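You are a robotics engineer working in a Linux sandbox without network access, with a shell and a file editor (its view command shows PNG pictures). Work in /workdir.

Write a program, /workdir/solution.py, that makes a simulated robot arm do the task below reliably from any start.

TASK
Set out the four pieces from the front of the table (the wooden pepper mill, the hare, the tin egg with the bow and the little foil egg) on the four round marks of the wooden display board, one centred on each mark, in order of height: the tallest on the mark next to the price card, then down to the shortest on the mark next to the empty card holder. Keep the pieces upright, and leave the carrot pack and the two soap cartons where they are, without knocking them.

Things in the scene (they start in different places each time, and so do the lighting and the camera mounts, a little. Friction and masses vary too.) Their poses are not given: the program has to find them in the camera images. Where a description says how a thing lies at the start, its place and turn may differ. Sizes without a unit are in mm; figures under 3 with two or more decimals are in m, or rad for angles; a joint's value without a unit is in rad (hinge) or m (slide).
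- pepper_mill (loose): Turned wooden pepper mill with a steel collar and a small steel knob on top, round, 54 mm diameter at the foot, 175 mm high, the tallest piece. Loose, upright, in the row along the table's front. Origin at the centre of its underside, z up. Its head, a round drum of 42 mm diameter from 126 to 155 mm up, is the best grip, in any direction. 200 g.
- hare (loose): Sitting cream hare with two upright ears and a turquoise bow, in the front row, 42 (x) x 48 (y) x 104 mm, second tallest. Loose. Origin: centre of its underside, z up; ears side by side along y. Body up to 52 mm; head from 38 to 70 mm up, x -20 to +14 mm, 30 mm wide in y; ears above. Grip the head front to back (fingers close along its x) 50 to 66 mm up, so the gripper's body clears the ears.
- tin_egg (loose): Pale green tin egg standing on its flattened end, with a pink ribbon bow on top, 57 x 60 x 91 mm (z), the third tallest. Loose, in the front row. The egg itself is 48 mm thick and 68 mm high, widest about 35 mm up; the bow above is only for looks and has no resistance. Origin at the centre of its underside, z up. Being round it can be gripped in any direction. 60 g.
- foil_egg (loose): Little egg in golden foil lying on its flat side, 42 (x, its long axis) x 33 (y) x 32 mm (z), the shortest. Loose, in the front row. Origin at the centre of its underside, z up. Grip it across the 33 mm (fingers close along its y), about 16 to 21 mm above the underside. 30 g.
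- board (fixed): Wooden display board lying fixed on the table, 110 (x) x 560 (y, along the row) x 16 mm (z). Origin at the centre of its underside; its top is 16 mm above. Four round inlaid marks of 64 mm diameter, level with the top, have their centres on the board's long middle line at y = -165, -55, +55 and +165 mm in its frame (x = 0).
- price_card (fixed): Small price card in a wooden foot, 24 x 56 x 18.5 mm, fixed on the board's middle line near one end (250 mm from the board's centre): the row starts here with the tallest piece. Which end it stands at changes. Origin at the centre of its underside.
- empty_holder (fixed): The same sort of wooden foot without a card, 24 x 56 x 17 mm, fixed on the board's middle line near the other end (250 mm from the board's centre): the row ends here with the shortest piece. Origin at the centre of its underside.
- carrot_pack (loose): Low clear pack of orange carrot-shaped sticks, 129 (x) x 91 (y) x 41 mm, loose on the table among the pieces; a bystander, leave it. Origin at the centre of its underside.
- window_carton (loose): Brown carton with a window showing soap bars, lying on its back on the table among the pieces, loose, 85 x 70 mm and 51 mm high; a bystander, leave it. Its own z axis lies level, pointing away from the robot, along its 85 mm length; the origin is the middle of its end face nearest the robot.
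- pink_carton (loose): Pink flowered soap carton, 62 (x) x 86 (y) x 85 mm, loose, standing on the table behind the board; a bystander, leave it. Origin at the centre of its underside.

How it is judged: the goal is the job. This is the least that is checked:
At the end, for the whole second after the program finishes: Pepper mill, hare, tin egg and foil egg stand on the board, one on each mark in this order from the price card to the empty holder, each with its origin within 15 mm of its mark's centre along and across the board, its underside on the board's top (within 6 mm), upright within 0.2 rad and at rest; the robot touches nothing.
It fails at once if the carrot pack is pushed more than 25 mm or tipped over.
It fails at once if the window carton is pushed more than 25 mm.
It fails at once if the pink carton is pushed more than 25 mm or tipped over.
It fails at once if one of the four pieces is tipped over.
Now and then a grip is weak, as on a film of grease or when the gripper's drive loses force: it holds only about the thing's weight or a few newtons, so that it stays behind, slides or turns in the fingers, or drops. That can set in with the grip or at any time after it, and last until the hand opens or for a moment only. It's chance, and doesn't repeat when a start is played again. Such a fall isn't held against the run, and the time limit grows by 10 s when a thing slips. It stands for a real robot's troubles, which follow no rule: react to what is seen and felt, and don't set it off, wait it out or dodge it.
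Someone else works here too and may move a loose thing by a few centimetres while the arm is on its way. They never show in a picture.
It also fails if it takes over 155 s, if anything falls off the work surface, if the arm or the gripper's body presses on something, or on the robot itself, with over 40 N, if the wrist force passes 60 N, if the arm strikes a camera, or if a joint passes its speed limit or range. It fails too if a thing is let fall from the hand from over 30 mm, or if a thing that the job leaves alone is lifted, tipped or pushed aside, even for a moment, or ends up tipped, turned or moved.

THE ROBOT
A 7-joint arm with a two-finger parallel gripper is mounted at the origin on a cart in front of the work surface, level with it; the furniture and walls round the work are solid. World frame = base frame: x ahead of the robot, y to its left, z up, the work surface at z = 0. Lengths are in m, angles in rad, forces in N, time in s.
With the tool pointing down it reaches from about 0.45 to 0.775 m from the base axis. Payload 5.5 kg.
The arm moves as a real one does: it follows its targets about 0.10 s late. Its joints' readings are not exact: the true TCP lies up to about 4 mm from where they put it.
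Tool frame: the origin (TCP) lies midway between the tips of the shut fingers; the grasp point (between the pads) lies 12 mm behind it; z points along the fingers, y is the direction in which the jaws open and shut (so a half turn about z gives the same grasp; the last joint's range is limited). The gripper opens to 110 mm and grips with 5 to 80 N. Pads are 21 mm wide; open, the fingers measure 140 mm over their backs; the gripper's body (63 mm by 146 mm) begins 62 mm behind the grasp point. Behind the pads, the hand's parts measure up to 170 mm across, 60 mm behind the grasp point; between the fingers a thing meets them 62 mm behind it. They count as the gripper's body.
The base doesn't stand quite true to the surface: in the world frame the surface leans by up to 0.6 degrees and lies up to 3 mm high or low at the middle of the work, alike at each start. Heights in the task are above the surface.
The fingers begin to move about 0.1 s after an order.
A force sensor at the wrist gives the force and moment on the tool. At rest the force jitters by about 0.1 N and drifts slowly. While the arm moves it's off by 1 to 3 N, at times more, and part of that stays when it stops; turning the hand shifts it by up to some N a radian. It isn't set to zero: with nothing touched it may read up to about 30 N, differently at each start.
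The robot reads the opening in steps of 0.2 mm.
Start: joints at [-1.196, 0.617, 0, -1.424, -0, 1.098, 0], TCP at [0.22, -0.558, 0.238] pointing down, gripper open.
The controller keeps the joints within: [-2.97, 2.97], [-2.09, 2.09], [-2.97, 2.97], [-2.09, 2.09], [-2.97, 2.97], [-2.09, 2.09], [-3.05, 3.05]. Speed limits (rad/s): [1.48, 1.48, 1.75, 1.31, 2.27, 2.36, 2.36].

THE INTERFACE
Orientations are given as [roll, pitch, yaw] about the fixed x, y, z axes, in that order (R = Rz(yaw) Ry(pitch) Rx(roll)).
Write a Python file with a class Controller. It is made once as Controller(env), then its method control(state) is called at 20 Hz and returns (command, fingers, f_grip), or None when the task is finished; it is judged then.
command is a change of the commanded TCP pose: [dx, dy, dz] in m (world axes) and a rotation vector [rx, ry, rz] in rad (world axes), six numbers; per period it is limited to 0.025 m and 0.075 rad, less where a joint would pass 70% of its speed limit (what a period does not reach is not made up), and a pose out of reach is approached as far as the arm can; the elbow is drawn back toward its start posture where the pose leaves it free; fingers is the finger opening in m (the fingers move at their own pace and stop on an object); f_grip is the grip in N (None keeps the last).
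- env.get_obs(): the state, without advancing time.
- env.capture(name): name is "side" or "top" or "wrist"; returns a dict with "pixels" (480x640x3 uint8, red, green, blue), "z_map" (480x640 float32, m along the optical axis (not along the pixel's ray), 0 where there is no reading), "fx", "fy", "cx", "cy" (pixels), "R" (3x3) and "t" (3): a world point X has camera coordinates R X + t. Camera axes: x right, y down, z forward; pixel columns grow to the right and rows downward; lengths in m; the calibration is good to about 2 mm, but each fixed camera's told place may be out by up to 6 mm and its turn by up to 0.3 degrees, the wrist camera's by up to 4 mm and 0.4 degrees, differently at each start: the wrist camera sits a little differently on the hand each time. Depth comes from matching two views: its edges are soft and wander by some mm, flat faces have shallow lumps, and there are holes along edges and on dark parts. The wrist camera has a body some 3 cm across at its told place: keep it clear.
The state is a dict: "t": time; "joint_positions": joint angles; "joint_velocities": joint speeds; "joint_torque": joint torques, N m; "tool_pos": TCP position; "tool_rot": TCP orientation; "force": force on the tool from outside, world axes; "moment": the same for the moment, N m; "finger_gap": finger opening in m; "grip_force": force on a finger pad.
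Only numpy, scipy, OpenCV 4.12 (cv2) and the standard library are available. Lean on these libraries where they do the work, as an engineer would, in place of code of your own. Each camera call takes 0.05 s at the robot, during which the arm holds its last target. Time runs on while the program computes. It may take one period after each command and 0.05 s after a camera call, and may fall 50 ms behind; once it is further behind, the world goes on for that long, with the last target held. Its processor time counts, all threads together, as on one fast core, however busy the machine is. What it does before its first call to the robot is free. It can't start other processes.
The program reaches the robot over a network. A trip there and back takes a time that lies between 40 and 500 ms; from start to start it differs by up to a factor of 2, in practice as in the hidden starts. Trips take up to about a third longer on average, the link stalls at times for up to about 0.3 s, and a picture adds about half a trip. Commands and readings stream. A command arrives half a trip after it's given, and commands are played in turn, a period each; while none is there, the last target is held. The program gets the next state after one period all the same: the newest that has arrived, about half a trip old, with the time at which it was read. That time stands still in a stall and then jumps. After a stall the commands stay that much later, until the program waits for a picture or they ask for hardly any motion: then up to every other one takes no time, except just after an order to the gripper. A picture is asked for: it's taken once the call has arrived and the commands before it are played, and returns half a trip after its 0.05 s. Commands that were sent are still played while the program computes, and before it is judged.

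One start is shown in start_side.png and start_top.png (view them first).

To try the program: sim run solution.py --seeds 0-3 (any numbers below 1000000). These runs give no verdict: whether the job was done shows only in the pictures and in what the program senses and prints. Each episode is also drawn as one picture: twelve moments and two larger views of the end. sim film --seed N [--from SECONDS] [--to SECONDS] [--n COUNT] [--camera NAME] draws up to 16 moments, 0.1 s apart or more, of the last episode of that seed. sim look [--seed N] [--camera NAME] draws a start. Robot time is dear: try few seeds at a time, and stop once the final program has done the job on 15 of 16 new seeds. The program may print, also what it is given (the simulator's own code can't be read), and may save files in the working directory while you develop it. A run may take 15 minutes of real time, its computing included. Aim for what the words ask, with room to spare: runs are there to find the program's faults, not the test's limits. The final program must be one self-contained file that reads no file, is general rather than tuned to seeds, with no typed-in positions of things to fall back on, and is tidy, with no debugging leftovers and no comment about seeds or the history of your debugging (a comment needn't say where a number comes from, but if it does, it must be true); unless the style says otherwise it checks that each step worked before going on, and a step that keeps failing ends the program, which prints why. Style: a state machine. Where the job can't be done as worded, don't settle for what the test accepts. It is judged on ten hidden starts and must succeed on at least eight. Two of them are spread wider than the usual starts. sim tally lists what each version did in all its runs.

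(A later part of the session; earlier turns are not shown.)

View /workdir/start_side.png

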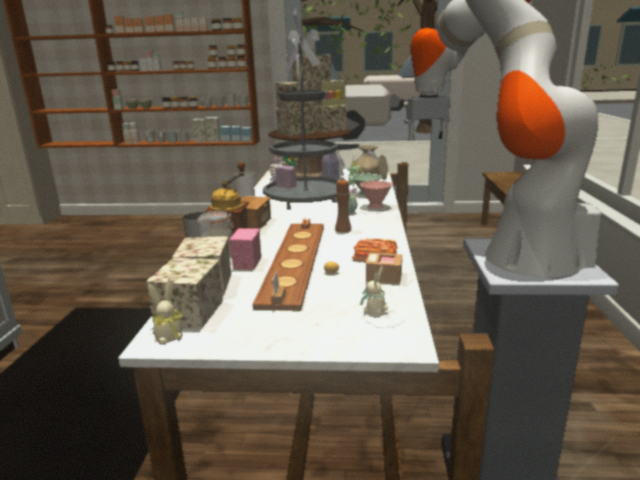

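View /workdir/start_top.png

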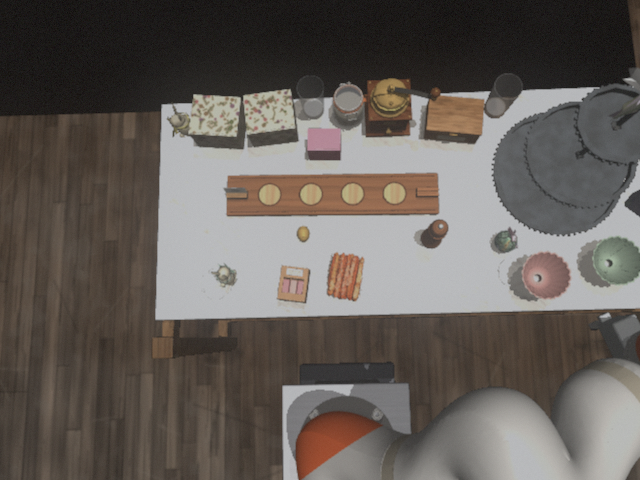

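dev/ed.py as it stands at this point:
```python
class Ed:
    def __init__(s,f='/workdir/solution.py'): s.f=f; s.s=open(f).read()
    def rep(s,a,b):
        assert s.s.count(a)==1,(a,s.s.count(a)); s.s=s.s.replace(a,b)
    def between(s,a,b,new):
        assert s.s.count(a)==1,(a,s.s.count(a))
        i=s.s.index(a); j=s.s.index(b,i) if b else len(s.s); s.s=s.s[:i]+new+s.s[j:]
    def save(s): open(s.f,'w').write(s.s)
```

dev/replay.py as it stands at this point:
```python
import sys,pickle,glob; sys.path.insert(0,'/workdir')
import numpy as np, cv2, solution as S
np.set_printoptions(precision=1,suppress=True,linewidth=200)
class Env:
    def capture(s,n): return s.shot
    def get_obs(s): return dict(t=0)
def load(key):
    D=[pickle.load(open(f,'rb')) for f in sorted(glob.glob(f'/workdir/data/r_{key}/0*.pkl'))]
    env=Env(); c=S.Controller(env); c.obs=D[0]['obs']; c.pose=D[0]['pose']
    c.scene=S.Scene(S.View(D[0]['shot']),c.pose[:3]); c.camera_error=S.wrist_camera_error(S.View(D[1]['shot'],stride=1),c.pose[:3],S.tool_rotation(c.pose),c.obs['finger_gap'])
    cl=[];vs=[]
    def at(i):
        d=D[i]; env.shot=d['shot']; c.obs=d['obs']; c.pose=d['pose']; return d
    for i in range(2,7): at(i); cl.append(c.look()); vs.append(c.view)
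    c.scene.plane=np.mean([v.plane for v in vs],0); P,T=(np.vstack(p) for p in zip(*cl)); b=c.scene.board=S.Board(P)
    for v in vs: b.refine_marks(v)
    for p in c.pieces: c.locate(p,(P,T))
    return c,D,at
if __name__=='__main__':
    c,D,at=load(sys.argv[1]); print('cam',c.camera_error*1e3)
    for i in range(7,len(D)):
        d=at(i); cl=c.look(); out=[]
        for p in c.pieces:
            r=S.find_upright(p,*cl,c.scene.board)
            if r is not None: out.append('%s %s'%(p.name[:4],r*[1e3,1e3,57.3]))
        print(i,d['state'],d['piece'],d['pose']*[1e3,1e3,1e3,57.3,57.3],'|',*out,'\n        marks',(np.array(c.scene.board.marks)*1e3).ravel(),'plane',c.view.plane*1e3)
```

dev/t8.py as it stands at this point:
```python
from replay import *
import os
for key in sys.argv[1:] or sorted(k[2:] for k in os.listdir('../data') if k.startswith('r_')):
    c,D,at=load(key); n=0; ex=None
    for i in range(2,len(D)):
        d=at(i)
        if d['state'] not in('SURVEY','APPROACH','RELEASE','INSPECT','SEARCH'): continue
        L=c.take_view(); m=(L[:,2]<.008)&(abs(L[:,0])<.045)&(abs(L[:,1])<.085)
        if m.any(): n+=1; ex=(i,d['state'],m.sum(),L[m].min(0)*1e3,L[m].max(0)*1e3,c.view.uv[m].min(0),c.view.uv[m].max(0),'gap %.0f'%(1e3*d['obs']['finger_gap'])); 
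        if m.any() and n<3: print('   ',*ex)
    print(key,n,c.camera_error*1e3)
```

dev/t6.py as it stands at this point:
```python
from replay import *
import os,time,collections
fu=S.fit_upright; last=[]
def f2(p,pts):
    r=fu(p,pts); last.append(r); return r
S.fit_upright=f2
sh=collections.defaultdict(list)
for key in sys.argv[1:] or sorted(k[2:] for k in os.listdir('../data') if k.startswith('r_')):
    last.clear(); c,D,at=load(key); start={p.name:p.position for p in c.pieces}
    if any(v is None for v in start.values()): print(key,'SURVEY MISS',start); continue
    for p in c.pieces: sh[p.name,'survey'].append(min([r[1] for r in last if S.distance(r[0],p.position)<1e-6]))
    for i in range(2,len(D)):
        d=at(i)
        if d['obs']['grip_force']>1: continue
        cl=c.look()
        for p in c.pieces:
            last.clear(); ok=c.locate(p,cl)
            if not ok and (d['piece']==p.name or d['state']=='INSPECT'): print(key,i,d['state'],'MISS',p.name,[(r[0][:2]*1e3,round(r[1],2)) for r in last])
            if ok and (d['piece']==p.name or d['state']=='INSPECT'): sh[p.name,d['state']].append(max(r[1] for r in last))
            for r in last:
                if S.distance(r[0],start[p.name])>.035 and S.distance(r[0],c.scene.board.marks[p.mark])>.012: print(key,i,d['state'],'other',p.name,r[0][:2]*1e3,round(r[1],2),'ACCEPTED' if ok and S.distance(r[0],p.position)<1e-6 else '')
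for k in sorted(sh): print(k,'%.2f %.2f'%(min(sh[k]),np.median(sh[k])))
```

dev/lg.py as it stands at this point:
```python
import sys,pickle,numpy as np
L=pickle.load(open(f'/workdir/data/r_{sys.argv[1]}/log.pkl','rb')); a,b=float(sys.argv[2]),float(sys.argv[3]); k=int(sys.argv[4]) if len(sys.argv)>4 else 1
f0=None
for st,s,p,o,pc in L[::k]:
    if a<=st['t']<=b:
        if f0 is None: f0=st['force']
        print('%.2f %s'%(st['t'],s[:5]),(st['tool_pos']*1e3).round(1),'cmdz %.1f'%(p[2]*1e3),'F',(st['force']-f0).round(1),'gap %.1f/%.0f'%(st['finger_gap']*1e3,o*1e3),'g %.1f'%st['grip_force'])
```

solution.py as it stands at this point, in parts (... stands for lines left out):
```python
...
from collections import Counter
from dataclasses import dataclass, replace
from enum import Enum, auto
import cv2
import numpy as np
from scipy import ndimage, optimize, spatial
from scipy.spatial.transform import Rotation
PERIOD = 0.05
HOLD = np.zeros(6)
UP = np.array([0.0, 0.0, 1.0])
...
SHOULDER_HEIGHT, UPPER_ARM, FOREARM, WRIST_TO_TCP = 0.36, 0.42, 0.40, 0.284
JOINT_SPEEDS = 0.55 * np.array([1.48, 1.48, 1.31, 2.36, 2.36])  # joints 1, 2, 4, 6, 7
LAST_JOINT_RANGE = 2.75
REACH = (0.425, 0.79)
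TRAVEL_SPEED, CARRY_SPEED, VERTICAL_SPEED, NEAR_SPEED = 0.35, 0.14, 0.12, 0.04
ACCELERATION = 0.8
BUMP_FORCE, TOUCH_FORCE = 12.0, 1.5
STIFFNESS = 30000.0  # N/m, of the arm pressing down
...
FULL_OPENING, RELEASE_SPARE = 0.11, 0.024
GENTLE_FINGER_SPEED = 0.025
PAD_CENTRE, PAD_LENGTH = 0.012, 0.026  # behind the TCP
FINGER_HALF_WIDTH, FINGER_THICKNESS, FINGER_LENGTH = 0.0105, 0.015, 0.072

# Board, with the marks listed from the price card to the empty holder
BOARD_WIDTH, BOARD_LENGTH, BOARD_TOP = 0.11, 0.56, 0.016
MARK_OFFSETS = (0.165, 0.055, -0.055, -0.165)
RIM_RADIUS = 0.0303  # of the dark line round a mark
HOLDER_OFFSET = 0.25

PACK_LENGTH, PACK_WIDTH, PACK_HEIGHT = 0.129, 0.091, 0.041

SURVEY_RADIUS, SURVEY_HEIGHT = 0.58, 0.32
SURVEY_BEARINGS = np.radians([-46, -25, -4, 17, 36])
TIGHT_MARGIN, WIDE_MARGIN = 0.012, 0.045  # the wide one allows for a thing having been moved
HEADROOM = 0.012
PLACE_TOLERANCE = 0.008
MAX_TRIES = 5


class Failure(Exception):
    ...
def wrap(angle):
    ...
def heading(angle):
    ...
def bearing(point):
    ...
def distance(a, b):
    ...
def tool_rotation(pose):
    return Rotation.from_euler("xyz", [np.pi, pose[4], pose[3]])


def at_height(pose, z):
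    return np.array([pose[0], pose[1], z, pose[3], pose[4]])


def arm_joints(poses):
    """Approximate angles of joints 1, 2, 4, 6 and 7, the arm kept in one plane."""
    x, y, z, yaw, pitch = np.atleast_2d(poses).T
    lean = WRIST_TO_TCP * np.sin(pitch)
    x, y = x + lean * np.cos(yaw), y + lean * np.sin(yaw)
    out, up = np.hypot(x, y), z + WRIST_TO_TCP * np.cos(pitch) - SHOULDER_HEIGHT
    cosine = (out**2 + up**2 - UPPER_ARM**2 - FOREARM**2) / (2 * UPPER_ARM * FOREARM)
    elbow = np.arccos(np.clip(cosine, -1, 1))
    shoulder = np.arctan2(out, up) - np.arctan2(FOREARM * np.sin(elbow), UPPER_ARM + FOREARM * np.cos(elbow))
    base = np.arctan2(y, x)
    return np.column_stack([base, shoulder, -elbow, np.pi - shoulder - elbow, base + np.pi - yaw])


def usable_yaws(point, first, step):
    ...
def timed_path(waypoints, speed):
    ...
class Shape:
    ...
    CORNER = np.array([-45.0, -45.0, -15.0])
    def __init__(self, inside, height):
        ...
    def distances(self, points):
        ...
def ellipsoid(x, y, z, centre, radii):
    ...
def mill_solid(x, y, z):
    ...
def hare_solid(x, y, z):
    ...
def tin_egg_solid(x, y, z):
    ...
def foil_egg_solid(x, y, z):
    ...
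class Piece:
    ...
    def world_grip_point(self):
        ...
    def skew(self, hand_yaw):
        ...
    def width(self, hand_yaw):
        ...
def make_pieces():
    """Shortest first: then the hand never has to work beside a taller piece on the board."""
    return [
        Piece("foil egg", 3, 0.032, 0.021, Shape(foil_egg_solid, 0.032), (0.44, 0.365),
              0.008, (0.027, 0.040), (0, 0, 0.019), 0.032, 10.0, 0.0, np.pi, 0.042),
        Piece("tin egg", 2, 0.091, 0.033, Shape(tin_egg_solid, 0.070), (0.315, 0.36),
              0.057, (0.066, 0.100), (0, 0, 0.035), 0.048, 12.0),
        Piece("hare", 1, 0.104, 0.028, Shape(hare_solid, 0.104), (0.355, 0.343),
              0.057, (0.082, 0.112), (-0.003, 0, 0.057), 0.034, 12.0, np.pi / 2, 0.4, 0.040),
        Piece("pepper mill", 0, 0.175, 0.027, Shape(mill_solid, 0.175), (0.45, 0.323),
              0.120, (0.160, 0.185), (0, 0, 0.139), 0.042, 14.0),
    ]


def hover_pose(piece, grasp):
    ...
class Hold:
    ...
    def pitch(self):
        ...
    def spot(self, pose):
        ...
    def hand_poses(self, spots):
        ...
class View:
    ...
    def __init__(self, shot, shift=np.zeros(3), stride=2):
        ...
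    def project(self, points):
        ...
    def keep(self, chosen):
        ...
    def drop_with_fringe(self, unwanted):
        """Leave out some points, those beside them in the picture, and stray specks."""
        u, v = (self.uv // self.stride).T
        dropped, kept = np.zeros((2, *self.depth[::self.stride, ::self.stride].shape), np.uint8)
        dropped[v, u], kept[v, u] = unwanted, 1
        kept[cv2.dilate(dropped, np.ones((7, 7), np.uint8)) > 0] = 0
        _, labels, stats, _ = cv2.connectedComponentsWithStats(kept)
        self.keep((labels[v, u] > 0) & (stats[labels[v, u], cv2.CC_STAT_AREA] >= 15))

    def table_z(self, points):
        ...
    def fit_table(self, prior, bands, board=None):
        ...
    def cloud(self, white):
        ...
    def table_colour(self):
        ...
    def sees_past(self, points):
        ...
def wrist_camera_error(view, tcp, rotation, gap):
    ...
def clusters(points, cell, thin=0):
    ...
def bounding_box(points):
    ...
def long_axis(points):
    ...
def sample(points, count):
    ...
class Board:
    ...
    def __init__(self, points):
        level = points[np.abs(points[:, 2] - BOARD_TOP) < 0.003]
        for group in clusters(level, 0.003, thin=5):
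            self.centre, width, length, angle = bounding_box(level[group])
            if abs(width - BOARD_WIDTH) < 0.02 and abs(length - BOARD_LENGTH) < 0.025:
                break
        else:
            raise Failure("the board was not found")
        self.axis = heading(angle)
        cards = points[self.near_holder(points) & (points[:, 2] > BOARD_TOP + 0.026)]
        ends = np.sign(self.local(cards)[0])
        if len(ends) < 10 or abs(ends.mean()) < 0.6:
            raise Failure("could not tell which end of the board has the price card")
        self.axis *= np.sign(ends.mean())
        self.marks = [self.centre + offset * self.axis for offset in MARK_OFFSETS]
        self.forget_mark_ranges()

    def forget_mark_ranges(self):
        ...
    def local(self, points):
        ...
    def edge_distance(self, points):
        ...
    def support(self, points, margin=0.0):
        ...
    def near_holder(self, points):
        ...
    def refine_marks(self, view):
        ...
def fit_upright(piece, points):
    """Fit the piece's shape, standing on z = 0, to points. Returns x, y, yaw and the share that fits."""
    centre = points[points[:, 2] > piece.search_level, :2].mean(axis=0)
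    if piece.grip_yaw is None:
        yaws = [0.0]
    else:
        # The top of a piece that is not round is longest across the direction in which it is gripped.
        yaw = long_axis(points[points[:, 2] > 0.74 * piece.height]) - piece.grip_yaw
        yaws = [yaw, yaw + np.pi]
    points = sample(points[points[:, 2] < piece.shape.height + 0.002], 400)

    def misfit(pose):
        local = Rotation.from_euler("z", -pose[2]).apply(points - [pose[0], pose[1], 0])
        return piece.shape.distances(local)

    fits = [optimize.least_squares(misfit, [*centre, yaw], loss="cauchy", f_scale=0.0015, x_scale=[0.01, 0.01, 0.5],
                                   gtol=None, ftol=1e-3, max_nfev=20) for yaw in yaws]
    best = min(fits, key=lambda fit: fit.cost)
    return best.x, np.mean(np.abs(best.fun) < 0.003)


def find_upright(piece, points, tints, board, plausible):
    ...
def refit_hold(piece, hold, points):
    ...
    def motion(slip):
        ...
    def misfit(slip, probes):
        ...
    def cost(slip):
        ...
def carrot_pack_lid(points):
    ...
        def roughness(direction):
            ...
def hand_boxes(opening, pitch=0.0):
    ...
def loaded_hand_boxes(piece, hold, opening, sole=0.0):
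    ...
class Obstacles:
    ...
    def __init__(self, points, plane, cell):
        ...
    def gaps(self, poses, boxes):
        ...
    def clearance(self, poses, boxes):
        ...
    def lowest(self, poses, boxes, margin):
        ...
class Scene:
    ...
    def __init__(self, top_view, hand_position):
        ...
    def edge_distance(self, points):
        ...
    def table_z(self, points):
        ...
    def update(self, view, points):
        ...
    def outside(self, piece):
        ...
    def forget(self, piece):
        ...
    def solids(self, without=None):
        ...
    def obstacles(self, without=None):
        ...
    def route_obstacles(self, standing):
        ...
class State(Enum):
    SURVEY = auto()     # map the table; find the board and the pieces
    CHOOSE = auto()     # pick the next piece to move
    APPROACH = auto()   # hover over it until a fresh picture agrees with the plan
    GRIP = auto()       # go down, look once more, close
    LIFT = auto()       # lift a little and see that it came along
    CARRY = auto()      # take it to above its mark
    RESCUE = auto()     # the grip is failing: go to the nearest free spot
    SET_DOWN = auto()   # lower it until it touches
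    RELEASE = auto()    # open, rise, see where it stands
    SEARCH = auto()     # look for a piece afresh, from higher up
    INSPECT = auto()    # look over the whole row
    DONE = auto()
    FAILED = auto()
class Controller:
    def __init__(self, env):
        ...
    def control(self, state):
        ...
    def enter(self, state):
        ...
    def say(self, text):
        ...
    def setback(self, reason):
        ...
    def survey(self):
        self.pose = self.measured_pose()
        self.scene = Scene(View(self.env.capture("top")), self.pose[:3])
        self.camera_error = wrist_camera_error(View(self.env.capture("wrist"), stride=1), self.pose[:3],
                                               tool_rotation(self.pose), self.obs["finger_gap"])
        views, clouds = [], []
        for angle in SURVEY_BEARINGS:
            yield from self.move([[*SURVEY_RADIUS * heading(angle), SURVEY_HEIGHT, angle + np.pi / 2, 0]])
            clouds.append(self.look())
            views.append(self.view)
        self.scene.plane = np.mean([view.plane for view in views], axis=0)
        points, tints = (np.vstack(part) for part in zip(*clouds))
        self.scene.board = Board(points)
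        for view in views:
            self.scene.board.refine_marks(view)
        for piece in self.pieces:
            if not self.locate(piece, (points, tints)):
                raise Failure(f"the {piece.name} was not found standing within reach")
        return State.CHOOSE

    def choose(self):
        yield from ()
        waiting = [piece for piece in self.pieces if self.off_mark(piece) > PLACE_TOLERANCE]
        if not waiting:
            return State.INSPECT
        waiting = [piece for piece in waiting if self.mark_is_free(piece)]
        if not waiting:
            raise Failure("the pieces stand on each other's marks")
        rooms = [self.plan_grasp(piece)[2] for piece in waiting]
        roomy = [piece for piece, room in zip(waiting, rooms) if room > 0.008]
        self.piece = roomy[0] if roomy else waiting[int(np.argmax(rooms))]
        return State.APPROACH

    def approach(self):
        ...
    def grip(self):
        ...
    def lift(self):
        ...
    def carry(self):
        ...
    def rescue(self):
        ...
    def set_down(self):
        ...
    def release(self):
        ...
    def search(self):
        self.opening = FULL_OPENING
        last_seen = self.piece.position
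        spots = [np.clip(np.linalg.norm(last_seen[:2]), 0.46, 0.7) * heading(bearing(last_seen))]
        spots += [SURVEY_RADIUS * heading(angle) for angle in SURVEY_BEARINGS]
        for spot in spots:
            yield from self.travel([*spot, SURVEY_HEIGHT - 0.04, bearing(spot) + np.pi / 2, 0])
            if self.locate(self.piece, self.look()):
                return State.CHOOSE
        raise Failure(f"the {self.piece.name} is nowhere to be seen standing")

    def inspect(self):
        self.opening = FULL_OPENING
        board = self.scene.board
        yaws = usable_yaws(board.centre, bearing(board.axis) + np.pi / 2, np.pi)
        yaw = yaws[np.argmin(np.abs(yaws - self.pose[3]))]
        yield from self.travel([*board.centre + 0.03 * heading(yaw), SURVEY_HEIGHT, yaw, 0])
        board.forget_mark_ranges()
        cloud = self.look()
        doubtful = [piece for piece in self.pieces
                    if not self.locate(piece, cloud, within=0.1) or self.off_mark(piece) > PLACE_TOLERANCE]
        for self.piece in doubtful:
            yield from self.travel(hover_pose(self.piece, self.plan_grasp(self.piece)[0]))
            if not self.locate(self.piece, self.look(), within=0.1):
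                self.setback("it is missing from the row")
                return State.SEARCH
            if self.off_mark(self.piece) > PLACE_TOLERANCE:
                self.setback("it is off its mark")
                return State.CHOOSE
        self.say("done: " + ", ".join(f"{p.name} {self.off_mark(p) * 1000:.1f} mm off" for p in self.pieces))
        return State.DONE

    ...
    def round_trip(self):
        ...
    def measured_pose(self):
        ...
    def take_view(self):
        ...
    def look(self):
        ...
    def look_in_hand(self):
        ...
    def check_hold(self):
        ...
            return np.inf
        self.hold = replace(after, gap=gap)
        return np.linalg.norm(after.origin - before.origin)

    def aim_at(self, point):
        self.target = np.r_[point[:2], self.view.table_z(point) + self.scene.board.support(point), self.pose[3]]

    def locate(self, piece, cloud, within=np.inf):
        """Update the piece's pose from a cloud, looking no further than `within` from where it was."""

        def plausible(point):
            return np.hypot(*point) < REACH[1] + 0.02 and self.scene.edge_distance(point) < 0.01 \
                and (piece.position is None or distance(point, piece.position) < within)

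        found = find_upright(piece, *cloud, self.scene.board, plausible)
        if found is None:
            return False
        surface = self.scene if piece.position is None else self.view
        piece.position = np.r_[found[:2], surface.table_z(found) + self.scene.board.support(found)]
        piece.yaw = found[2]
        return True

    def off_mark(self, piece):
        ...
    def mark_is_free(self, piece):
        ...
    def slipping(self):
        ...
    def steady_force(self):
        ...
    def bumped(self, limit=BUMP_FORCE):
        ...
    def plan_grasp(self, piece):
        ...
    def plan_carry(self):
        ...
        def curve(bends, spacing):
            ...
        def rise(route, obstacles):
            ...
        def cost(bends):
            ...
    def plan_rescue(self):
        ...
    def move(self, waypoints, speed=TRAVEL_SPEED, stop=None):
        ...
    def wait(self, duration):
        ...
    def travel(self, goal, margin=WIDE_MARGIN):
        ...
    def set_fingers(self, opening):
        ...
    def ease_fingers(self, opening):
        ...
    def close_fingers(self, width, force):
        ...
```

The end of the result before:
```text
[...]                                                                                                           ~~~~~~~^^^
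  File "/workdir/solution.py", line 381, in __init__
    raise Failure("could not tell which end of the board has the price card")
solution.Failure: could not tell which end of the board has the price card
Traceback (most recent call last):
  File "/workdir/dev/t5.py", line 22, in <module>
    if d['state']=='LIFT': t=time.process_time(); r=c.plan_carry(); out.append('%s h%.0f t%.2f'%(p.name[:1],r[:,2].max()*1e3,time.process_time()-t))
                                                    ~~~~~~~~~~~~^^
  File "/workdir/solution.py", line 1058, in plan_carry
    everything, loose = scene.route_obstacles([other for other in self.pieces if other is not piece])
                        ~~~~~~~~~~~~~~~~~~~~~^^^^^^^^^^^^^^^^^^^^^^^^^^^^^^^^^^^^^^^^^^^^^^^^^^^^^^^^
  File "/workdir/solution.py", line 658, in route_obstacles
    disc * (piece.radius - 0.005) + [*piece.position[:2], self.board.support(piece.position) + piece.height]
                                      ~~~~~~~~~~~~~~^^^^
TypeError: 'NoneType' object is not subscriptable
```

```bash
cd /workdir/dev; python3 - <<'E'
from ed import Ed
e=Ed(); rep=e.rep
rep("and stray specks.","and stray specks close to the camera.")
rep("""        self.keep((labels[v, u] > 0) & (stats[labels[v, u], cv2.CC_STAT_AREA] >= 15))
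""","""        speck = (stats[labels[v, u], cv2.CC_STAT_AREA] < 15) & (self.depth[self.uv[:, 1], self.uv[:, 0]] < 0.15)
        self.keep((labels[v, u] > 0) & ~speck)
""")
rep("0.057, (0.082, 0.112)","0.057, (0.066, 0.112)")
e.between("    if piece.grip_yaw is None:\n        yaws = [0.0]","    points = sample(points[",'''    top = points[points[:, 2] > 0.74 * piece.height]
    if piece.grip_yaw is None:
        yaws = [0.0]
    elif len(top) > 60:
        # The top of a piece that is not round is longest across the direction in which it is gripped.
        yaws = long_axis(top) - piece.grip_yaw + np.array([0, np.pi])
    else:
        yaws = np.arange(6) * np.pi / 3
''')
e.save()
E
cat > t9.py <<'E'
from replay import *
import os
for key in sorted(k[2:] for k in os.listdir('../data') if k.startswith('r_')):
    c,D,at=load(key); b=c.scene.board; o=[]
    for i in range(2,7):
        at(i); P,T=c.look(); m=b.near_holder(P)&(P[:,2]>.040); s=b.local(P[m])[0]>0; o.append('%d/%d'%(s.sum(),(~s).sum()))
    print(key,*o,'y %.2f x %.2f'%tuple((b.centre+.25*b.axis)[::-1]))
E
python3 t9.py; python3 t8.py | grep -v ' 0 \[' | grep -v '^  '; OMP_NUM_THREADS=1 python3 t6.py | grep -v 3462
```

```text
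101574 60/0 93/0 27/0 0/0 0/0 y -0.20 x 0.61
113722 0/0 0/0 0/0 6/0 70/0 y 0.34 x 0.62
114657 0/0 0/0 0/0 16/0 22/0 y 0.31 x 0.53
138828 0/0 0/0 19/0 36/0 0/0 y 0.16 x 0.64
197819 0/0 0/0 2/0 24/0 156/0 y 0.28 x 0.65
208315 14/0 28/0 23/0 0/0 0/0 y -0.20 x 0.57
232988 0/0 0/0 6/0 24/0 112/0 y 0.27 x 0.63
26730 0/0 136/0 32/0 0/0 0/0 y -0.17 x 0.61
3462 0/0 0/0 0/0 18/0 66/0 y 0.36 x 0.60
41032 0/0 0/0 16/0 16/0 0/0 y 0.20 x 0.62
41067 0/0 0/0 0/0 30/0 109/0 y 0.28 x 0.64
44090 182/0 105/0 0/0 0/0 0/0 y -0.32 x 0.60
49657 156/0 75/0 0/0 0/0 0/0 y -0.29 x 0.58
59375 166/0 116/0 0/0 0/0 0/0 y -0.33 x 0.61
6881 145/0 91/0 0/0 0/0 0/0 y -0.25 x 0.60
71984 128/0 47/0 0/0 0/0 0/0 y -0.24 x 0.59
74948 0/0 0/0 8/0 21/0 55/0 y 0.26 x 0.64
76805 0/0 0/0 17/0 19/0 0/0 y 0.18 x 0.60
83806 170/0 82/0 0/0 0/0 0/0 y -0.29 x 0.58
92643 0/0 0/0 13/0 25/0 80/0 y 0.25 x 0.62
93231 0/0 0/7 19/0 27/0 0/0 y 0.13 x 0.61
99042 0/0 0/0 0/0 17/0 160/0 y 0.30 x 0.65
3462 1 [ 0.8 -0.4 -1.1]
44090 2 [ 0.  -3.8 -1.6]
59375 1 [2.4 0.7 2. ]
6881 1 [ 2.7 -2.3  0.3]
99042 25 APPROACH other pepper mill [526.6 242.2] 1.0 ACCEPTED
99042 26 APPROACH other pepper mill [526.8 242.2] 1.0 ACCEPTED
('foil egg', 'APPROACH') 1.00 1.00
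('foil egg', 'GRIP') 1.00 1.00
('foil egg', 'INSPECT') 0.99 1.00
('foil egg', 'RELEASE') 1.00 1.00
('foil egg', 'survey') 0.99 1.00
('hare', 'APPROACH') 0.89 0.92
('hare', 'GRIP') 0.86 0.90
('hare', 'INSPECT') 0.85 0.93
('hare', 'RELEASE') 0.89 0.93
('hare', 'survey') 0.79 0.86
('pepper mill', 'APPROACH') 1.00 1.00
('pepper mill', 'GRIP') 1.00 1.00
('pepper mill', 'INSPECT') 0.98 1.00
('pepper mill', 'RELEASE') 1.00 1.00
('pepper mill', 'survey') 0.95 0.99
('tin egg', 'APPROACH') 0.94 0.99
('tin egg', 'GRIP') 0.91 0.97
('tin egg', 'INSPECT') 0.92 0.98
('tin egg', 'RELEASE') 0.95 0.98
('tin egg', 'survey') 0.91 0.97
```

```bash
cd /workdir/dev; python3 - <<'E'
from ed import Ed
e=Ed(); rep=e.rep
e.between("SURVEY_RADIUS, SURVEY_HEIGHT","TIGHT_MARGIN, WIDE",'''# Viewpoints over the arm's working range: radius, bearing. The way back is used only if something is unclear.
SWEEP_OUT = [(0.58, angle) for angle in np.radians([-46, -25, -4, 17, 36])]
SWEEP_BACK = [(0.48, angle) for angle in np.radians([47, 26, 5, -16, -37, -55])]
SWEEP_HEIGHT = 0.32

''')
rep("def arm_joints(poses):",'''def viewpoint(radius, angle):
    """A hand pose high over the table, with the wrist camera looking along the arm's sweep."""
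    return np.array([*radius * heading(angle), SWEEP_HEIGHT, angle + np.pi / 2, 0])


def arm_joints(poses):''')
e.between("        for angle in SURVEY_BEARINGS:","    def choose",'''        for stop in SWEEP_OUT + SWEEP_BACK:
            yield from self.move([viewpoint(*stop)])
            clouds.append(self.look())
            views.append(self.view)
            if len(views) < len(SWEEP_OUT):
                continue
            try:
                self.recognise(views, clouds)
                return State.CHOOSE
            except Failure as failure:
                unclear = failure
        raise unclear

''')
rep("    def locate(self, piece",'''    def recognise(self, views, clouds):
        """Find the board and all pieces in the survey's pictures together."""
        self.scene.plane = np.mean([view.plane for view in views], axis=0)
        points, tints = (np.vstack(part) for part in zip(*clouds))
        self.scene.board = Board(points)
        for view in views:
            self.scene.board.refine_marks(view)
        for piece in self.pieces:
            piece.position = None
            if not self.locate(piece, (points, tints)):
                raise Failure(f"the {piece.name} was not found standing within reach")

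    def locate(self, piece''')
rep("(points[:, 2] > BOARD_TOP + 0.026)]","(np.abs(points[:, 2] - CARD_HEIGHT) < 0.016)]")
rep("if len(ends) < 10 or abs(ends.mean()) < 0.6:","if len(ends) < 25 or abs(ends.mean()) < 0.7:")
rep("HOLDER_OFFSET = 0.25\n","HOLDER_OFFSET = 0.25\nCARD_HEIGHT = 0.056  # over the table, of the middle of the part that sticks out of its foot\n")
e.between("        last_seen = self.piece.position","            if self.locate(self.piece, self.look()):",'''        last_seen = self.piece.position
        for stop in [(np.clip(np.hypot(*last_seen[:2]), 0.46, 0.7), bearing(last_seen))] + SWEEP_OUT:
            yield from self.travel(viewpoint(*stop))
''')
rep("heading(yaw), SURVEY_HEIGHT,","heading(yaw), SWEEP_HEIGHT,")
e.save()
E
cat > inject.py <<'E'

_Dbg = Controller
class Controller(_Dbg):
    def __init__(s, env):
        super().__init__(env); s._done=set(); s._n=0; s._left=0; s._rec=0
    def recognise(s,v,c):
        s._rec+=1
        if s._rec<FORCE_BACK: raise Failure('forced')
        super().recognise(v,c)
    def control(s, st):
        r=super().control(st)
        if r is None: return r
        s._n = s._n+1 if s.state is State.CARRY else 0
        if s._n==AT and s.piece.name not in s._done:
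            s._done.add(s.piece.name); s._left=LEN; s._gap=st['finger_gap']+EXTRA
            s.say('INJECT %s foot at %.0f mm'%(s.piece.name,s.hold.spot(s.pose)[2]*1e3))
        if s._left: s._left-=1; return r[0],s._gap,r[2]
        return r
E
inj(){ (cat ../solution.py wrap.py; echo "AT,LEN,EXTRA,FORCE_BACK=$2"; cat inject.py) > inj.py; (cd ..; sim run dev/inj.py --seeds $1); }
inj 14 "18,2,.0004,7"; inj 22 "25,6,.004,0"
```

```text
seed 14: ran (77.96 s, 1.12 s of it while the program computed)
  peaks (forces smoothed over 0.04 s; joint_speed as a share of its limit): {'wrist_N': 8.37, 'joint_speed': 0.54}
  printed:
      24.7 s  INJECT foil egg foot at 42 mm
      31.7 s  foil egg: stands 0.2 mm from the centre of its mark
      39.0 s  INJECT tin egg foot at 56 mm
      46.7 s  tin egg: stands 0.2 mm from the centre of its mark
      54.7 s  INJECT hare foot at 27 mm
      59.6 s  hare: stands 0.4 mm from the centre of its mark
      66.9 s  INJECT pepper mill foot at 25 mm
      74.4 s  pepper mill: stands 0.2 mm from the centre of its mark
      76.2 s  done: foil egg 1.0 mm off, tin egg 1.8 mm off, hare 1.7 mm off, pepper mill 1.2 mm off
    key 114657 trip 0.17 cpu 3.3 shots 38
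seed 14 drawn, picture: /workdir/pics/film_37_14.png
1 run
seed 22: ran (47.71 s, 1.25 s of it while the program computed)
  peaks (forces smoothed over 0.04 s; joint_speed as a share of its limit): {'wrist_N': 6.53, 'joint_speed': 0.55}
  printed:
      18.1 s  INJECT foil egg foot at 29 mm
      18.6 s    hold moved 15.5 gap 35.8 pitch -0.04 origin [ 8.4 -0.  20. ]
      18.6 s  foil egg: it shifted in the hand on the way
      32.2 s  INJECT tin egg foot at 30 mm
      32.8 s    hold moved None gap 25.5 pitch -0.00 origin [-0.  -0.  22.9]
      32.8 s  tin egg: it fell from the hand
      46.0 s  giving up in SEARCH: the tin egg is nowhere to be seen standing
    key 76805 trip 0.18 cpu 2.7 shots 26
seed 22 drawn, picture: /workdir/pics/film_38_22.png
1 run
```

```bash
cd /workdir/dev; python3 lg.py 76805 18 26 3; python3 lg.py 76805 32 33.6; cd ..; sim film --seed 22 --from 18.1 --to 25.6 --n 16 --camera wrist;  sim film --seed 22 --from 32.2 --to 35.2 --n 16 --camera wrist; ls -t pics | head -3
```

```text
18.06 CARRY [600.5  17.1  35.1] cmdz 35.9 F [0. 0. 0.] gap 32.4/0 g 10.0
18.20 CARRY [612.1   1.3  35.4] cmdz 36.0 F [-0.2 -0.4 -0.1] gap 32.4/0 g 10.0
18.36 CARRY [620.6 -18.9  35.9] cmdz 36.0 F [ 2.5  0.7 -0.8] gap 35.1/0 g 0.0
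18.50 CARRY [624.5 -38.1  36. ] cmdz 36.0 F [ 2.7 -3.2  0.9] gap 36.3/0 g 0.0
19.32 RESCU [625.3 -44.7  36. ] cmdz 38.8 F [ 0.7 -0.3  0.2] gap 32.1/0 g 9.5
19.48 RESCU [625.3 -44.8  36.1] cmdz 46.2 F [ 0.1 -0.3 -0.2] gap 32.1/0 g 9.5
19.62 RESCU [627.6 -43.3  39.8] cmdz 45.7 F [ 0.5 -0.6  0.5] gap 32.1/0 g 9.5
19.77 RESCU [632.5 -40.3  45.7] cmdz 45.7 F [1.3 1.  1. ] gap 32.1/0 g 9.5
20.19 SET_D [633.6 -39.5  45.7] cmdz 43.7 F [ 0.9 -1.   0.4] gap 32.1/0 g 9.5
20.34 SET_D [633.6 -39.5  45.6] cmdz 37.8 F [ 1.1 -0.9  1. ] gap 32.1/0 g 9.5
20.48 SET_D [633.7 -39.5  43.5] cmdz 36.0 F [ 1.3 -0.3  1.2] gap 32.1/0 g 9.5
20.64 SET_D [633.6 -39.5  37.9] cmdz 36.0 F [ 1.6 -0.7  0.5] gap 32.1/0 g 9.5
20.79 SET_D [633.6 -39.5  36.1] cmdz 36.0 F [ 1.4 -0.6 -0. ] gap 32.1/0 g 9.5
20.94 SET_D [633.6 -39.5  36. ] cmdz 36.0 F [ 0.9 -0.5  0.2] gap 32.1/0 g 9.5
21.09 SET_D [633.6 -39.5  36. ] cmdz 36.0 F [ 1.1 -0.6  0.3] gap 32.1/0 g 9.5
21.23 SET_D [633.6 -39.5  36. ] cmdz 35.6 F [ 1.1 -0.4  0.2] gap 32.1/0 g 9.5
21.39 SET_D [633.6 -39.5  35.9] cmdz 35.6 F [ 1.1 -0.6  0.5] gap 32.1/0 g 9.5
21.54 SET_D [633.6 -39.5  35.6] cmdz 35.6 F [ 1.  -0.6  0.1] gap 32.1/0 g 9.5
21.68 SET_D [633.6 -39.5  35.6] cmdz 35.5 F [ 1.  -0.4  0.2] gap 32.1/0 g 9.5
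21.83 SET_D [633.6 -39.5  35.6] cmdz 35.2 F [ 1.  -0.4  0.4] gap 32.1/0 g 9.5
21.98 SET_D [633.6 -39.5  35.5] cmdz 35.2 F [ 1.2 -0.2  1.2] gap 32.1/0 g 9.6
22.14 SET_D [633.7 -39.5  35.3] cmdz 35.2 F [0.8 0.2 4.4] gap 32.1/0 g 9.8
22.29 SET_D [633.7 -39.4  35.3] cmdz 35.3 F [0.9 0.  4.4] gap 32.1/0 g 9.9
22.43 RELEA [633.7 -39.4  35.3] cmdz 35.3 F [0.7 0.2 4.1] gap 32.1/34 g 9.9
22.59 RELEA [633.7 -39.4  35.4] cmdz 35.3 F [ 0.7 -0.3  3.4] gap 32.1/37 g 9.8
22.73 RELEA [633.7 -39.4  35.4] cmdz 35.3 F [ 0.9 -0.1  2.6] gap 33.1/56 g 1.6
22.88 RELEA [633.6 -39.5  35.3] cmdz 35.3 F [ 1.  -0.3  1. ] gap 36.5/56 g 0.0
23.04 RELEA [633.6 -39.5  35.3] cmdz 37.3 F [ 1.2 -0.4  1. ] gap 54.9/56 g 0.0
23.18 RELEA [633.6 -39.5  35.3] cmdz 53.3 F [ 0.8 -0.4  1. ] gap 56.1/56 g 0.0
23.34 RELEA [633.5 -39.5  38.5] cmdz 69.0 F [ 0.8 -0.4 -1.1] gap 56.1/56 g 0.0
23.49 RELEA [633.6 -39.5  53.8] cmdz 70.9 F [ 0.8 -1.6  0.6] gap 56.1/56 g 0.0
23.64 RELEA [633.8 -39.5  68.3] cmdz 70.9 F [ 0.5 -0.4  2.5] gap 56.1/56 g 0.0
23.78 RELEA [633.7 -39.5  70.8] cmdz 70.9 F [ 1.5 -0.5  0.8] gap 56.1/56 g 0.0
23.94 RELEA [633.7 -39.5  70.9] cmdz 70.9 F [ 2.1 -0.7  0.8] gap 56.1/56 g 0.0
24.09 RELEA [633.7 -39.4  70.9] cmdz 70.9 F [ 0.3 -1.1  0.9] gap 56.1/56 g 0.0
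24.24 APPRO [633.6 -39.6  71. ] cmdz 72.6 F [ 0.3 -0.9  0.9] gap 56.1/82 g 0.0
24.80 APPRO [633.6 -39.5  70.9] cmdz 87.8 F [ 0.9 -0.4  0.7] gap 56.1/82 g 0.0
24.95 APPRO [633.5 -39.5  73.7] cmdz 102.9 F [ 1.2 -0.3 -1.3] gap 65.2/82 g 0.0
25.11 APPRO [633.5 -39.5  88.5] cmdz 104.6 F [0.5 0.  1.1] gap 81.4/82 g 0.0
25.26 APPRO [633.8 -39.5 102.2] cmdz 104.6 F [ 1.2 -1.2  2.7] gap 82.1/82 g 0.0
25.41 APPRO [633.7 -39.5 104.5] cmdz 104.6 F [ 1.2 -0.   0.7] gap 82.1/82 g 0.0
25.55 APPRO [633.6 -39.5 104.6] cmdz 104.8 F [1.8 0.6 0.5] gap 82.1/82 g 0.0
25.71 APPRO [629.4 -42.4 104.6] cmdz 105.1 F [ 2.  -0.3 -0.2] gap 82.1/82 g 0.0
25.85 APPRO [616.2 -52.  104.7] cmdz 105.5 F [2.3 1.6 0.9] gap 82.1/82 g 0.0
26.00 APPRO [590.8 -70.5 105.1] cmdz 106.0 F [ 0.8  0.1 -0.8] gap 82.1/82 g 0.0
32.03 CARRY [ 502.3 -191.4   50.5] cmdz 52.9 F [0. 0. 0.] gap 47.4/0 g 12.0
32.08 CARRY [ 509.2 -191.5   51.2] cmdz 52.9 F [0.7 0.6 0.1] gap 47.4/0 g 12.0
32.13 CARRY [ 516.1 -191.5   51.9] cmdz 52.9 F [2.1 1.1 0.3] gap 47.4/0 g 12.0
32.17 CARRY [ 521.9 -191.3   52.4] cmdz 53.0 F [1.9 1.4 1. ] gap 47.4/0 g 12.0
32.23 CARRY [ 530.  -190.9   52.8] cmdz 53.0 F [ 0.8 -1.4  1.5] gap 47.4/0 g 12.0
32.28 CARRY [ 536.9 -190.2   52.9] cmdz 53.1 F [-0.4 -0.1  0.2] gap 47.4/0 g 12.0
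32.33 CARRY [ 543.8 -189.2   52.9] cmdz 53.1 F [0.3 0.  0.5] gap 47.4/0 g 12.0
32.38 CARRY [ 550.6 -187.8   52.9] cmdz 53.1 F [ 1.3 -0.8  0.6] gap 47.4/0 g 12.0
32.43 CARRY [ 557.4 -186.    52.9] cmdz 53.0 F [0.4 0.2 1. ] gap 47.4/0 g 12.0
32.48 CARRY [ 563.9 -183.7   53. ] cmdz 53.0 F [-0.6 -0.2  2.5] gap 49.9/0 g 0.0
32.52 CARRY [ 569.2 -181.4   53. ] cmdz 53.0 F [0.1 1.2 1.4] gap 50.8/0 g 0.0
32.58 CARRY [ 575.4 -178.1   53.1] cmdz 53.0 F [ 0.3 -0.8  2. ] gap 51.3/0 g 0.0
32.63 CARRY [ 582.1 -173.7   53.1] cmdz 53.0 F [ 0.2 -1.   1.8] gap 51.3/0 g 0.0
32.68 CARRY [ 587.4 -169.5   53.1] cmdz 53.0 F [3.  1.4 1.5] gap 51.3/0 g 0.0
32.73 CARRY [ 590.7 -166.6   53.1] cmdz 53.0 F [1.1 2.3 1.8] gap 51.5/0 g 0.0
32.78 CARRY [ 591.9 -165.5   53. ] cmdz 53.0 F [0.4 1.7 2. ] gap 42.4/0 g 0.0
32.83 RELEA [ 592.3 -165.2   53. ] cmdz 53.0 F [0.4 1.3 1.7] gap 25.5/26 g 0.0
33.16 RELEA [ 592.5 -165.1   53.1] cmdz 53.0 F [0.2 0.6 1.7] gap 0.5/27 g 0.0
33.20 RELEA [ 592.5 -165.1   53.1] cmdz 53.0 F [-0.2  0.6  1.6] gap 0.5/28 g 0.0
33.26 RELEA [ 592.5 -165.1   53.1] cmdz 53.0 F [-0.   0.6  1.8] gap 0.5/29 g 0.0
33.31 RELEA [ 592.5 -165.1   53.1] cmdz 53.0 F [0.1 0.5 1.4] gap 0.5/31 g 0.0
33.36 RELEA [ 592.5 -165.1   53.1] cmdz 53.0 F [0.1 0.7 1.7] gap 1.1/72 g 0.0
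33.41 RELEA [ 592.5 -165.1   53. ] cmdz 53.0 F [0.1 0.4 1.4] gap 12.1/72 g 0.0
33.46 RELEA [ 592.5 -165.1   53. ] cmdz 53.0 F [-0.1  0.4  1.4] gap 21.9/72 g 0.0
33.51 RELEA [ 592.5 -165.1   53.1] cmdz 53.0 F [0.1 0.8 1.5] gap 26.2/72 g 0.0
33.56 RELEA [ 592.5 -165.1   53. ] cmdz 53.0 F [0.1 0.6 1.5] gap 28.5/72 g 0.0
33.60 RELEA [ 592.5 -165.1   53. ] cmdz 53.0 F [0.  0.5 1.6] gap 29.6/72 g 0.0
picture: /workdir/pics/part_1_22.png
picture: /workdir/pics/part_2_22.png
part_2_22.png
part_1_22.png
film_38_22.png
```

View /workdir/pics/part_1_22.png

View /workdir/pics/part_2_22.png

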